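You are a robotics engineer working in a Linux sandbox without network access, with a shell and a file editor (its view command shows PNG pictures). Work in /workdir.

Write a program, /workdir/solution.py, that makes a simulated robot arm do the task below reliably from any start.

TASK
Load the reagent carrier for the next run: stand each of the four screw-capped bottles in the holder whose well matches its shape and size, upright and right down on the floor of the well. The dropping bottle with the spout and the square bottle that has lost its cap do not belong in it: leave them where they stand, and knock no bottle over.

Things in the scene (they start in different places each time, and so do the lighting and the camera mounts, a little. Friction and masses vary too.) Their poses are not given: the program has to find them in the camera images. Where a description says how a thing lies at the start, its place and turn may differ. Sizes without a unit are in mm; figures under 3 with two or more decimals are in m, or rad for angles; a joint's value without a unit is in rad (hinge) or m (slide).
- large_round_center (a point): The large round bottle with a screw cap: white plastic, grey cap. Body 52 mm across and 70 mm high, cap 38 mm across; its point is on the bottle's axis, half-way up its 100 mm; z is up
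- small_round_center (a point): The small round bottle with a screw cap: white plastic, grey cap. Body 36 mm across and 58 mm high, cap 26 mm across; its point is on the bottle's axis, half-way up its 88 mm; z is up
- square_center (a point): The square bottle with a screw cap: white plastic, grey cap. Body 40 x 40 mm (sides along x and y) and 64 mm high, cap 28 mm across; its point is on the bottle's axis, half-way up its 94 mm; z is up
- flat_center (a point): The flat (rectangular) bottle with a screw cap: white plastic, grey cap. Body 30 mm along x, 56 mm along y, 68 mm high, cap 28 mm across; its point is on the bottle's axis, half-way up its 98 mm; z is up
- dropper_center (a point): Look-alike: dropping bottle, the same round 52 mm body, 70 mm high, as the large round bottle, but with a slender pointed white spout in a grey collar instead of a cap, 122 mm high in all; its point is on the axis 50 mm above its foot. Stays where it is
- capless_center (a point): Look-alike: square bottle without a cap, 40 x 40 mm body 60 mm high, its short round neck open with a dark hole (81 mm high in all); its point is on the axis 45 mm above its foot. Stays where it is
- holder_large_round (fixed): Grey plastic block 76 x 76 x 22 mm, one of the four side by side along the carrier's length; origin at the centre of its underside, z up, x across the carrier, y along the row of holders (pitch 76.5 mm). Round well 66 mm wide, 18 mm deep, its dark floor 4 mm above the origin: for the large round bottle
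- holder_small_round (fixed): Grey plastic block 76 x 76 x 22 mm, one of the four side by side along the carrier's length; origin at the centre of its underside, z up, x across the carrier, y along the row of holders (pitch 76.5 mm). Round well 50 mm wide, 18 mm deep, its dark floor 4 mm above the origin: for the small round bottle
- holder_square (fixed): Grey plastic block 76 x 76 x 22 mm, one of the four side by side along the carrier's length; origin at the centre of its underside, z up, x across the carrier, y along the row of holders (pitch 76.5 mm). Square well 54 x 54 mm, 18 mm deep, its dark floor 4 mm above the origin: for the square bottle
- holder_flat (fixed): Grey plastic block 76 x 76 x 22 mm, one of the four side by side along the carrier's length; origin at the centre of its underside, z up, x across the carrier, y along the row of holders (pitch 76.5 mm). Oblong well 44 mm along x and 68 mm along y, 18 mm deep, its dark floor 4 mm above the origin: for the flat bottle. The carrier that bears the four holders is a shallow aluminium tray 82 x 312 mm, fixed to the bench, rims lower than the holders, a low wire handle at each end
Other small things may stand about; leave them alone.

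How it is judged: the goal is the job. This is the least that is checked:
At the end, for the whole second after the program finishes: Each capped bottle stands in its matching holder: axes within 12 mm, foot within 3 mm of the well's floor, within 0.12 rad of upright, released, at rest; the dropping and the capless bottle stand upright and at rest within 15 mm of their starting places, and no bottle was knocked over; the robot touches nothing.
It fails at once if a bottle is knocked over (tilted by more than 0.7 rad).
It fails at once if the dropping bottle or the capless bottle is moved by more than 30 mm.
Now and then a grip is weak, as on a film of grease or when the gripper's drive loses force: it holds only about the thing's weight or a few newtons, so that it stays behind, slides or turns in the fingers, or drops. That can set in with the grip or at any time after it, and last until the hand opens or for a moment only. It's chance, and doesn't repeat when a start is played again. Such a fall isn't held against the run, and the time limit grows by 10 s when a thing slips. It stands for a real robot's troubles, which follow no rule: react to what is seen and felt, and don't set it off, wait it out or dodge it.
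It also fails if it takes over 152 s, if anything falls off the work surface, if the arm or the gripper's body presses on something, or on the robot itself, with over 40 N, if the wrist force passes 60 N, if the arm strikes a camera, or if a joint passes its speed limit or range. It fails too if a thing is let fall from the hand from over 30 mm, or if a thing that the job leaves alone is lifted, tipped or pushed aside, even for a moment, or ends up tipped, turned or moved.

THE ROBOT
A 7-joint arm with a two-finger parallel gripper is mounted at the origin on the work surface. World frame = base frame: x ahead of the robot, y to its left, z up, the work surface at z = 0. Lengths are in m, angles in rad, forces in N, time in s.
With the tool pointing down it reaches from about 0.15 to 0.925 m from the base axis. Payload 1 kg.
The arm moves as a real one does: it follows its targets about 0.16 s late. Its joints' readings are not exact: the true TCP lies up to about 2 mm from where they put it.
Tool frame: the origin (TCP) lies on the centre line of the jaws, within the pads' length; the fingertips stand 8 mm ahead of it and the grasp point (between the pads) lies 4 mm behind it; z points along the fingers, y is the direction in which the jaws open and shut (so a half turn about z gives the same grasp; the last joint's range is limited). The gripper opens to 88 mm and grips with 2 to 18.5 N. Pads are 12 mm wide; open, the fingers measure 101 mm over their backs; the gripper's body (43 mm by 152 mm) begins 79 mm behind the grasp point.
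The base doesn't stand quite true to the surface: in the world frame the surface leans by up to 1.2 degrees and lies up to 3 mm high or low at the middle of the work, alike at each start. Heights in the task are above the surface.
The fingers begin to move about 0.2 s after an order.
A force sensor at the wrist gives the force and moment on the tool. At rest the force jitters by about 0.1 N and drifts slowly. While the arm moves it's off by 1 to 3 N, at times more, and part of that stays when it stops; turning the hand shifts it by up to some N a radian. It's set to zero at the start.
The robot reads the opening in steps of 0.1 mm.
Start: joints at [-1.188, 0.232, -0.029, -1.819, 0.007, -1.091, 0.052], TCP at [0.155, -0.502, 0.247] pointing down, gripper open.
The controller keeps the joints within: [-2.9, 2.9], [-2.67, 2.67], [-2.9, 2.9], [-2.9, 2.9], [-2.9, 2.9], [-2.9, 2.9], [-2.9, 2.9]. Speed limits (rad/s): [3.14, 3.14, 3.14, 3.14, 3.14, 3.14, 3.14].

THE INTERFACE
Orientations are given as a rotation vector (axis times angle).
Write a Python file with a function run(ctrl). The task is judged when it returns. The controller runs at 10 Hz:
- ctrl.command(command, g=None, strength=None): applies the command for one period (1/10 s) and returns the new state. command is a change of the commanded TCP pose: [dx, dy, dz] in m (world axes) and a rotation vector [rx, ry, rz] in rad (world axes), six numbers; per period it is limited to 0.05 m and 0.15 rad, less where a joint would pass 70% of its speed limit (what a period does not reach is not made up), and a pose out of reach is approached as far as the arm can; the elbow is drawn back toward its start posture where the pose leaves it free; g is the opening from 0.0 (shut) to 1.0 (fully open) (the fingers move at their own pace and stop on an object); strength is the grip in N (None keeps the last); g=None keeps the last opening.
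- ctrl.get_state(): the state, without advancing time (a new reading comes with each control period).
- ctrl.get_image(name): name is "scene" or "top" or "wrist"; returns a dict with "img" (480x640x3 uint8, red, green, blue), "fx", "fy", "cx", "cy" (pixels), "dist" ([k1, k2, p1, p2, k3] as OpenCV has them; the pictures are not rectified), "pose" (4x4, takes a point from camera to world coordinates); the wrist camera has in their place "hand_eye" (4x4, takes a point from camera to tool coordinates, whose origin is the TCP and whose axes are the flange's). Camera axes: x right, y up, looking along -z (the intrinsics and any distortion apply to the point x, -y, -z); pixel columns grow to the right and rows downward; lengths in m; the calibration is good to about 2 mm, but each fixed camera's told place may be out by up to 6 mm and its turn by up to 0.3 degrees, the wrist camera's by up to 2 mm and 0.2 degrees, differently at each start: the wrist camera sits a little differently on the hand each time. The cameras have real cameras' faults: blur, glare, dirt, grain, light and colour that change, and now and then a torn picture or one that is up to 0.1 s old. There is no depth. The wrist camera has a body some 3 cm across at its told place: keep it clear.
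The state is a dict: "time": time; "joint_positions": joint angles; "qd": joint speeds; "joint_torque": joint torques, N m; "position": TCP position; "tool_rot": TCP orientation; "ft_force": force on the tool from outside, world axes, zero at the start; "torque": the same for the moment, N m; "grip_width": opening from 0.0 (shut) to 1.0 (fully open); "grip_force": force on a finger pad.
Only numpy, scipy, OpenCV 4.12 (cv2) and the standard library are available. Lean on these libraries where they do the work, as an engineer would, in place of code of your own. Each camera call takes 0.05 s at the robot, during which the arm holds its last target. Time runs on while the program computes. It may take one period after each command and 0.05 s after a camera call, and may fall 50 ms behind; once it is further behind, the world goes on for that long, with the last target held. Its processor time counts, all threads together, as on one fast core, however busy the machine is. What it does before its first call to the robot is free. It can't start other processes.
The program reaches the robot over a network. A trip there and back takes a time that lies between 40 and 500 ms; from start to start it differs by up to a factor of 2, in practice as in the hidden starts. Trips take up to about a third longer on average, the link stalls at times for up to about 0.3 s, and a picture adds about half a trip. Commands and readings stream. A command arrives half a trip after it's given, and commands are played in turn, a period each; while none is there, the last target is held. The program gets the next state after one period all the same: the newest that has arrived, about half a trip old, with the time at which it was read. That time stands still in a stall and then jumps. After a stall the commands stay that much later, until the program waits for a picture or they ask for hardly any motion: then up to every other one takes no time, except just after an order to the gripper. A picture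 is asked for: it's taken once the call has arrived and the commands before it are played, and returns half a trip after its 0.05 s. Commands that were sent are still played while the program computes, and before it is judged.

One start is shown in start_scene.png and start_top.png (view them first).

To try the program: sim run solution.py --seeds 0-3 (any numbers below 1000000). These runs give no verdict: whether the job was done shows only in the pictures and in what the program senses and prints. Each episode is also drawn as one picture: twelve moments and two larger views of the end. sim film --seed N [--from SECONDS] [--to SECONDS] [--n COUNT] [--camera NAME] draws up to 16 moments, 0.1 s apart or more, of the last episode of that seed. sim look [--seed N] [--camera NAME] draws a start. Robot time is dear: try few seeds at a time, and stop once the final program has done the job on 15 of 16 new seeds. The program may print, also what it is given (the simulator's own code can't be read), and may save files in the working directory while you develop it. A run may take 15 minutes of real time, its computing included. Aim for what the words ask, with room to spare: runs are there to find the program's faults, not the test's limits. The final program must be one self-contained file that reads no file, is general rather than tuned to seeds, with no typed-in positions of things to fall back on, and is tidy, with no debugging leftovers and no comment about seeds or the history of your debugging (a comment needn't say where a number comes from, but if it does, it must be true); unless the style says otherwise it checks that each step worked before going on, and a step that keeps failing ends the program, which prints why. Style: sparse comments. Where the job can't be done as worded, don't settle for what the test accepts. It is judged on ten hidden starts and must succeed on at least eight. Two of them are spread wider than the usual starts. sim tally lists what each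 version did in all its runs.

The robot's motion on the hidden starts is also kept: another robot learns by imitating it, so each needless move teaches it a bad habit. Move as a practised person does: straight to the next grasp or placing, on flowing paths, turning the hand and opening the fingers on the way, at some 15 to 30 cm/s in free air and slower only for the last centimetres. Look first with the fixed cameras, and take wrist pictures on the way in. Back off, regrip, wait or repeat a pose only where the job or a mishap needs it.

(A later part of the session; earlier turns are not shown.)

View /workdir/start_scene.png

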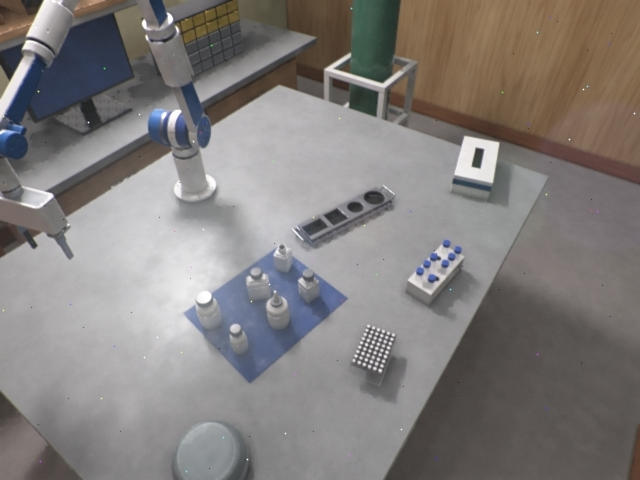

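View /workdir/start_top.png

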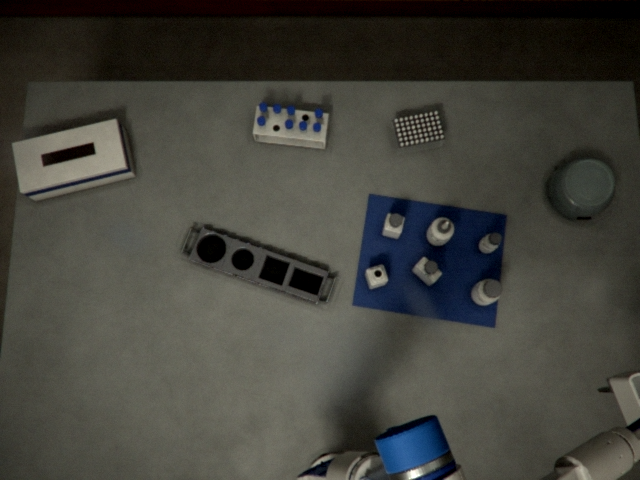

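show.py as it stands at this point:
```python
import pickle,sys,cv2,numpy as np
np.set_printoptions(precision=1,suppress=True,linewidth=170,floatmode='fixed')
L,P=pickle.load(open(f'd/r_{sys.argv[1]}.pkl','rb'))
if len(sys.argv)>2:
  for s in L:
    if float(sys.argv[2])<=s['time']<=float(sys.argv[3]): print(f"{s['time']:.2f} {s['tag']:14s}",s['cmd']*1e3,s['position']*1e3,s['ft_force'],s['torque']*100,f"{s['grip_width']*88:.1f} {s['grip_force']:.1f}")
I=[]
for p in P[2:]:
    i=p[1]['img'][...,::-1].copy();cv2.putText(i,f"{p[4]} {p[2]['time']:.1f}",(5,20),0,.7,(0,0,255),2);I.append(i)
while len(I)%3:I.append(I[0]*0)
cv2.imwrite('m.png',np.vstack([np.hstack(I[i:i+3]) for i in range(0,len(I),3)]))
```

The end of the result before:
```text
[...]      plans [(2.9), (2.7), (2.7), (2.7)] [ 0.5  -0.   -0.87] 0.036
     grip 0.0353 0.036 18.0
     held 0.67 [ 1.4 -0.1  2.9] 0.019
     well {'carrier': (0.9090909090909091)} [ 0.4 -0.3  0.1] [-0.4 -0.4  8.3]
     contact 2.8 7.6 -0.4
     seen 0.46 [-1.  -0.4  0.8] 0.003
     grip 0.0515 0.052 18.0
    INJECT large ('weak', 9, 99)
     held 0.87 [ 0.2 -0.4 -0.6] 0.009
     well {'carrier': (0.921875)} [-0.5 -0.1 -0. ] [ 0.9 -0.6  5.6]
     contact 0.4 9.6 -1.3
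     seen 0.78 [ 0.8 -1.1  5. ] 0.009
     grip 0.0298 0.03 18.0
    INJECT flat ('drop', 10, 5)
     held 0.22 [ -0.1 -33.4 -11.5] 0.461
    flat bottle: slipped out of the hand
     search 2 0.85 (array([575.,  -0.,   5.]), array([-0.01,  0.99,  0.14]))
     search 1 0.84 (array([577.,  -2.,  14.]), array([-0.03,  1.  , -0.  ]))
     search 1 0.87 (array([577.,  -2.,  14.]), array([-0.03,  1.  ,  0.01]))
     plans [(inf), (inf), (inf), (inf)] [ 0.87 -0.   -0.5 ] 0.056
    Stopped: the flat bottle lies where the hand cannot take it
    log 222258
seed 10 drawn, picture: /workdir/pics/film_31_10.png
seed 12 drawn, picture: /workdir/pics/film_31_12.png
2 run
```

```bash
cd /workdir; sed -i 's/^for p in P\[2:\]:/for p in [p for p in P[2:] if p[0]=="wrist"]:/; s/I.append(i)/I.append(cv2.resize(i,(400,300),interpolation=cv2.INTER_AREA))/; s/len(I)%3/len(I)%5/; s/I\[i:i+3\]/I[i:i+5]/; s/len(I),3/len(I),5/' show.py; python3 show.py 222258; cp m.png m2.png; python3 show.py 239143 44 66 | awk 'NR%2==0'
```

View /workdir/m.png

View /workdir/m2.png

```text
44.12 flat locate    [503.1  46.4 202.4] [503.1  46.0 203.0] [ 0.0 -0.3  0.0] [1.0 1.0 2.4] 54.0 0.0
44.32 flat locate    [503.1  46.4 188.8] [503.2  46.0 202.1] [-0.1 -0.5  0.2] [1.0 0.9 2.6] 54.0 0.0
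44.52 flat locate    [503.1  46.4 171.1] [503.3  45.9 187.8] [-0.0 -1.2 -0.6] [1.4 0.3 2.7] 54.0 0.0
44.72 flat locate    [503.1  46.4 169.9] [502.6  45.9 172.6] [-0.3 -1.0  0.1] [2.2 0.8 0.8] 54.0 0.0
44.93 flat locate    [503.1  46.4 169.9] [503.2  46.1 170.6] [ 0.1 -0.5  0.0] [1.1 0.4 2.4] 54.0 0.0
46.39 flat locate    [502.0  46.1 172.1] [503.1  46.0 170.2] [ 0.1 -0.6 -0.1] [0.2 0.9 1.9] 54.0 0.0
46.59 flat locate    [483.5  40.3 176.1] [499.8  45.1 172.2] [ 0.4 -0.9 -0.3] [-0.3 -0.3  1.2] 54.0 0.0
46.79 flat locate    [461.9  33.4 176.1] [480.9  40.0 175.8] [ 1.2 -1.0  0.2] [-0.2  1.5  1.3] 54.0 0.0
46.99 flat locate    [459.5  32.7 171.5] [463.1  33.4 176.5] [ 0.4 -0.4  0.1] [1.0 1.8 1.4] 54.0 0.0
47.19 flat locate    [459.5  32.7 169.3] [460.0  32.5 172.9] [ 0.1  0.1 -0.0] [1.1 1.5 3.1] 54.0 0.0
47.41 flat locate    [459.5  32.7 169.3] [459.6  31.9 170.2] [-0.3 -0.1  0.0] [ 0.8 -0.7  0.8] 54.0 0.0
48.17 flat again     [459.5  32.7 169.3] [459.5  32.2 169.6] [-0.3 -0.6  0.1] [0.6 1.5 0.5] 54.0 0.0
48.37 flat again     [459.4  32.8 169.3] [458.1  32.4 168.8] [-0.3 -0.5 -0.1] [-1.6  0.9  1.1] 54.0 0.0
48.57 flat again     [459.2  32.9 169.0] [458.6  34.1 169.0] [-0.1 -0.1  1.0] [ 0.9 -0.9  1.4] 54.0 0.0
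48.77 flat again     [459.1  33.1 150.5] [459.0  34.0 166.4] [-0.0 -0.6  0.4] [-3.5 -3.6  1.9] 54.0 0.0
48.97 flat again     [458.9  33.3 126.0] [458.8  34.0 148.4] [-0.7 -0.5  0.6] [-6.2 -4.4  1.0] 74.9 0.0
49.17 flat again     [458.7  33.5 101.5] [459.6  32.6 124.9] [ 0.5 -1.0  1.3] [-10.1  -3.8   0.6] 79.9 0.0
49.37 flat again     [458.6  33.6  77.1] [459.7  32.6 100.6] [ 0.4 -1.2  0.2] [-14.6  -2.5   1.7] 80.0 0.0
49.57 flat again     [458.6  33.6  54.0] [459.7  32.1  76.0] [0.7 0.2 1.5] [-17.2  -3.0  -0.3] 80.0 0.0
49.77 flat again     [458.6  33.6  51.3] [458.7  33.1  56.2] [-0.1  0.0  0.6] [-19.1  -1.5  -1.0] 80.0 0.0
49.97 flat again     [458.6  33.6  51.3] [458.9  33.4  52.3] [-0.1  0.1  0.1] [-18.5  -2.9  -0.3] 80.0 0.0
50.17 flat again     [458.6  33.6  51.3] [458.6  33.4  51.2] [ 0.1 -0.1 -0.0] [-18.3  -2.6  -0.5] 80.0 0.0
50.37 flat again     [458.6  33.6  51.3] [458.6  33.3  51.4] [-0.3 -0.0 -0.0] [-15.5  -2.4  -1.0] 80.0 0.0
50.57 flat again     [458.6  33.6  51.3] [458.6  33.2  51.6] [-0.2  0.2  0.2] [-17.4  -3.5  -0.2] 80.0 0.0
50.77 flat again     [458.6  33.6  51.3] [458.6  33.2  51.7] [0.1 0.0 0.2] [-17.2  -3.0  -2.0] 80.0 0.0
50.97 flat again     [458.6  33.6  51.3] [458.6  33.2  51.7] [-0.0 -0.2  0.1] [-18.5  -3.6  -1.2] 80.0 0.0
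51.17 flat again     [458.6  33.6  51.3] [458.6  33.2  51.7] [-0.1  0.2  0.1] [-16.9  -2.1  -1.3] 80.0 0.0
51.37 flat take      [458.6  33.6  37.8] [459.0  33.1  51.2] [-0.6 -0.4  0.7] [-15.6  -1.5  -0.6] 80.0 0.0
51.57 flat take      [458.6  33.6  12.0] [459.4  33.0  35.7] [-0.4 -1.3 -0.2] [-16.0  -3.6   1.1] 80.0 0.0
51.77 flat take      [458.6  33.6   9.6] [458.0  33.4  14.2] [-0.6 -0.2  0.7] [-11.7  -4.7   4.5] 80.0 0.0
51.97 flat take      [458.6  33.6   9.6] [459.6  33.7  10.8] [2.4 0.6 3.5] [ 30.2 -53.8 -24.8] 74.9 1.6
52.17 flat take      [458.6  33.6   9.6] [460.1  33.6  10.6] [1.8 1.1 4.3] [ 31.6 -37.8 -16.7] 55.9 18.2
52.37 flat carry     [458.6  33.6  22.1] [459.9  33.5  10.7] [2.6 1.2 2.0] [ 17.0 -42.7 -20.1] 55.9 18.0
52.57 flat carry     [458.6  33.6  61.9] [455.5  33.5  25.9] [ 0.7  0.6 -2.4] [-29.3  -5.4   0.1] 55.9 17.9
52.77 flat carry     [460.8  28.5 103.3] [456.9  32.8  64.0] [-0.6  2.1 -2.0] [-28.0  -6.1   0.0] 55.9 17.9
52.97 flat carry     [471.2   4.0 144.7] [460.4  24.7 104.6] [ 1.3 -1.6 -1.6] [-24.2  -4.0  -0.2] 55.9 17.9
53.17 flat carry     [484.1 -26.3 171.7] [470.4   1.7 144.8] [-0.5  0.7 -0.7] [-21.8  -3.2  -0.9] 55.9 17.9
53.37 flat carry     [497.0 -56.6 172.8] [484.7 -27.4 169.1] [-0.0 -1.5 -2.5] [-16.5   1.2  -1.3] 55.9 17.9
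53.57 flat carry     [509.9 -87.0 172.8] [497.2 -57.1 172.5] [ 0.3 -1.2 -0.9] [-15.1   8.3  -0.1] 55.9 17.9
53.77 flat carry     [ 522.7 -117.3  172.8] [509.6 -88.5 172.6] [ 0.0  2.5 -0.7] [-13.3  13.2   0.5] 55.9 17.9
53.97 flat carry     [ 535.6 -147.6  172.8] [ 522.7 -118.1  172.8] [-0.2  0.2 -2.2] [-8.8 19.7 -0.8] 55.9 17.9
54.17 flat carry     [ 548.5 -177.9  172.8] [ 535.0 -146.3  173.8] [ 1.4  0.9 -1.8] [-7.8 26.1  0.1] 55.9 17.9
54.37 flat carry     [ 561.4 -208.2  172.8] [ 545.1 -170.0  173.6] [-0.4 -0.4 -1.8] [-8.8 29.8  1.8] 55.9 17.9
54.57 flat carry     [ 574.3 -238.6  171.7] [ 554.2 -191.6  172.6] [-1.2  0.0 -1.3] [-8.4 34.4  2.0] 55.9 17.9
54.77 flat carry     [ 584.8 -263.2  144.5] [ 563.1 -213.5  167.6] [ 1.3 -0.3 -0.9] [-8.7 36.8  1.9] 55.9 17.9
54.97 flat carry     [ 587.1 -268.6  104.7] [ 572.0 -232.6  141.4] [1.3 0.3 0.0] [-10.1  40.2   2.1] 55.9 17.9
55.17 flat carry     [ 587.1 -268.6   92.2] [ 586.2 -246.8  122.5] [-2.7 -5.6 30.9] [ 160.2 -398.9  -34.1] 59.9 20.2
55.37 flat carry     [ 587.1 -268.6   92.2] [ 574.5 -241.3   94.2] [ 0.8 -0.7 -1.3] [-11.9  42.7   2.1] 59.4 16.9
55.57 flat carry     [ 587.1 -268.6   92.2] [ 575.8 -240.5   93.1] [ 0.7 -0.5 -1.4] [-11.3  41.8   2.8] 59.4 16.9
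55.77 flat carry     [ 587.1 -268.6   92.2] [ 576.4 -240.9   93.0] [ 0.1 -0.8 -1.3] [-9.3 41.9  2.4] 59.4 16.9
55.98 flat carry     [ 587.1 -268.6   92.2] [ 576.5 -241.1   92.9] [ 0.4 -0.8 -1.2] [-11.4  43.2   2.4] 59.4 16.9
56.18 flat carry     [ 587.1 -268.6   92.2] [ 576.5 -241.3   92.9] [ 0.3 -0.6 -0.9] [-10.3  41.4   3.1] 59.4 16.9
56.38 flat carry     [ 587.1 -268.6   92.2] [ 576.5 -241.4   92.9] [ 0.4 -0.7 -1.3] [-10.0  42.2   2.9] 59.4 16.9
56.58 flat carry     [ 587.1 -268.6   92.2] [ 576.5 -241.3   92.9] [ 0.6 -0.5 -1.1] [-10.1  41.7   3.3] 59.4 16.9
56.78 flat carry     [ 587.1 -268.6   92.2] [ 576.5 -241.3   92.9] [ 0.3 -0.6 -1.1] [-9.1 42.5  3.1] 59.4 16.9
56.98 flat carry     [ 587.1 -268.6   92.2] [ 576.5 -241.3   92.9] [ 0.7 -0.6 -1.2] [-11.1  41.7   2.7] 59.4 16.9
57.18 flat carry     [ 587.1 -268.6   92.2] [ 576.5 -241.3   92.9] [ 0.3 -0.5 -1.1] [-10.7  42.4   3.9] 59.4 16.9
57.38 flat carry     [ 587.1 -268.6   92.2] [ 576.5 -241.3   92.9] [ 0.5 -0.6 -1.2] [-9.9 40.5  2.4] 59.4 16.9
57.58 flat carry     [ 578.9 -247.6   92.8] [ 576.7 -241.6   93.0] [ 0.8 -0.1 -1.2] [-10.6  41.8   4.3] 59.4 16.9
57.78 flat carry     [ 587.1 -268.6   92.6] [ 581.5 -248.8   93.7] [-0.3 -0.8 -0.6] [-10.0  43.6   4.2] 59.4 16.9
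57.98 flat carry     [ 587.1 -268.6   92.3] [ 586.5 -265.4   91.5] [ 0.1 -1.3 -1.1] [-15.5  46.7   0.8] 59.4 16.9
58.18 flat carry     [ 587.1 -268.6   92.2] [ 587.2 -267.7   92.2] [ 0.3 -0.7 -1.1] [-12.2  45.4   3.2] 59.4 16.9
58.40 flat carry     [ 587.1 -268.6   92.2] [ 587.0 -268.5   92.4] [ 0.8 -0.8 -1.0] [-12.5  43.3   3.5] 59.4 16.9
58.80 flat carry     [ 587.1 -268.6   92.2] [ 586.8 -269.1   92.2] [ 0.5 -0.5 -1.2] [-12.2  44.4   2.5] 59.4 16.9
59.25 flat lower     [ 587.6 -268.3   88.9] [ 587.1 -268.6   92.3] [ 0.6 -0.5 -1.4] [-11.8  44.0   2.9] 59.4 16.9
59.45 flat lower     [ 589.6 -267.4   73.3] [ 588.1 -268.6   86.9] [ 0.2 -0.2 -1.0] [-11.7  44.6   2.6] 59.4 16.9
59.65 flat lower     [ 589.6 -267.4   57.8] [ 589.2 -267.8   72.0] [ 1.1 -0.0 -1.6] [-12.8  45.9   3.7] 59.4 16.9
59.85 flat lower     [ 589.6 -267.4   53.2] [ 589.6 -266.9   58.0] [ 0.8 -1.1 -1.3] [-12.8  46.5   2.5] 59.4 16.9
60.05 flat lower     [ 589.6 -267.4   50.8] [ 589.9 -267.4   53.6] [-0.7 -0.7  1.3] [-11.1  28.4   2.1] 59.2 16.9
60.25 flat open      [ 589.6 -267.4   52.1] [ 589.7 -267.5   52.7] [-3.7 -0.1  3.7] [ 3.2  6.6 21.3] 59.2 16.9
60.45 flat open      [ 589.6 -267.4   52.1] [ 589.7 -267.9   52.2] [ 0.4 -0.8  0.1] [-8.4 26.4  0.1] 64.4 0.0
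60.66 flat locate    [ 589.6 -267.4   52.1] [ 589.7 -267.9   52.2] [ 0.4 -0.5 -0.1] [-8.2 27.5  2.8] 71.9 0.0
60.88 flat locate    [ 589.6 -267.4   52.1] [ 589.7 -267.8   52.2] [ 0.5 -0.3 -0.1] [-7.1 27.1  2.3] 72.0 0.0
61.34 flat locate    [ 589.6 -267.4   53.8] [ 589.8 -267.5   52.1] [ 0.6 -0.4 -0.1] [-8.6 27.0  1.0] 72.0 0.0
61.54 flat locate    [ 589.6 -267.4   81.2] [ 589.5 -267.3   55.8] [-0.0 -0.5 -1.1] [-7.5 28.4  4.2] 72.0 0.0
61.74 flat locate    [ 589.6 -267.4  121.0] [ 589.4 -267.9   84.1] [-0.1 -1.7 -0.7] [-7.5 28.0  3.4] 72.0 0.0
61.94 flat locate    [ 589.6 -267.4  158.8] [ 588.8 -267.0  122.5] [ 2.6 -1.2 -0.9] [-9.4 26.1  2.4] 72.0 0.0
62.14 flat locate    [ 589.6 -267.4  170.0] [ 589.1 -267.0  157.3] [ 1.1 -0.7 -0.1] [-8.3 24.5  3.1] 72.0 0.0
62.34 flat locate    [ 589.6 -267.4  171.4] [ 588.9 -267.2  168.7] [ 0.7 -0.2 -0.0] [-7.0 26.3  2.6] 72.0 0.0
62.54 flat locate    [ 589.6 -267.4  171.4] [ 588.7 -264.9  168.2] [ 0.2  0.1 -0.1] [-7.4 27.8  1.9] 72.0 0.0
62.74 flat locate    [ 589.6 -267.4  171.4] [ 588.4 -262.2  168.0] [ 1.2 -1.0 -0.4] [-7.0 22.8  2.1] 72.0 0.0
62.94 flat locate    [ 589.6 -267.4  171.4] [ 589.1 -261.8  169.2] [ 0.6  0.0 -1.4] [-5.5 18.2  3.2] 72.0 0.0
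63.14 flat locate    [ 589.6 -267.4  171.4] [ 590.3 -261.9  170.5] [-0.9 -0.7 -0.1] [-3.4 11.7  2.6] 72.0 0.0
63.34 flat locate    [ 589.6 -267.4  171.4] [ 591.0 -262.5  170.5] [-0.8 -0.7  0.2] [-1.1  8.3  3.0] 72.0 0.0
63.54 flat locate    [ 589.6 -267.4  171.4] [ 591.6 -263.4  170.6] [ 1.3 -0.5 -0.3] [ 1.1 -0.1  1.5] 72.0 0.0
63.74 flat locate    [ 589.6 -267.4  171.4] [ 589.7 -265.5  170.9] [ 0.4 -0.2  0.4] [0.2 2.4 1.8] 72.0 0.0
63.94 flat locate    [ 589.6 -267.4  171.4] [ 590.0 -266.5  170.6] [ 0.2 -0.4  0.3] [-0.0  1.5  1.8] 72.0 0.0
64.14 flat locate    [ 589.6 -267.4  171.4] [ 589.7 -266.9  171.1] [ 0.1 -0.3  0.3] [0.8 1.7 1.8] 72.0 0.0
64.34 flat locate    [ 589.6 -267.4  171.4] [ 589.5 -266.8  171.0] [ 0.2 -0.6 -0.1] [0.7 0.6 2.0] 72.0 0.0
64.54 flat locate    [ 589.6 -267.4  171.4] [ 589.4 -266.7  171.0] [-0.1 -0.4  0.4] [-1.0  1.3  2.6] 72.0 0.0
64.74 flat locate    [ 589.6 -267.4  171.4] [ 589.4 -266.7  170.9] [ 0.3 -0.7  0.2] [-1.3  3.4  0.6] 72.0 0.0
64.94 flat locate    [ 589.6 -267.4  171.4] [ 589.4 -266.7  170.9] [ 0.1 -0.5  0.3] [-1.0  2.1  2.4] 72.0 0.0
65.14 flat locate    [ 589.6 -267.4  171.4] [ 589.4 -266.7  170.9] [ 0.1 -0.5  0.3] [0.5 0.8 1.6] 72.0 0.0
65.37 flat locate    [ 589.6 -267.4  171.4] [ 589.4 -266.7  171.0] [ 0.2 -0.5  0.0] [-1.3  2.1  1.6] 72.0 0.0
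```

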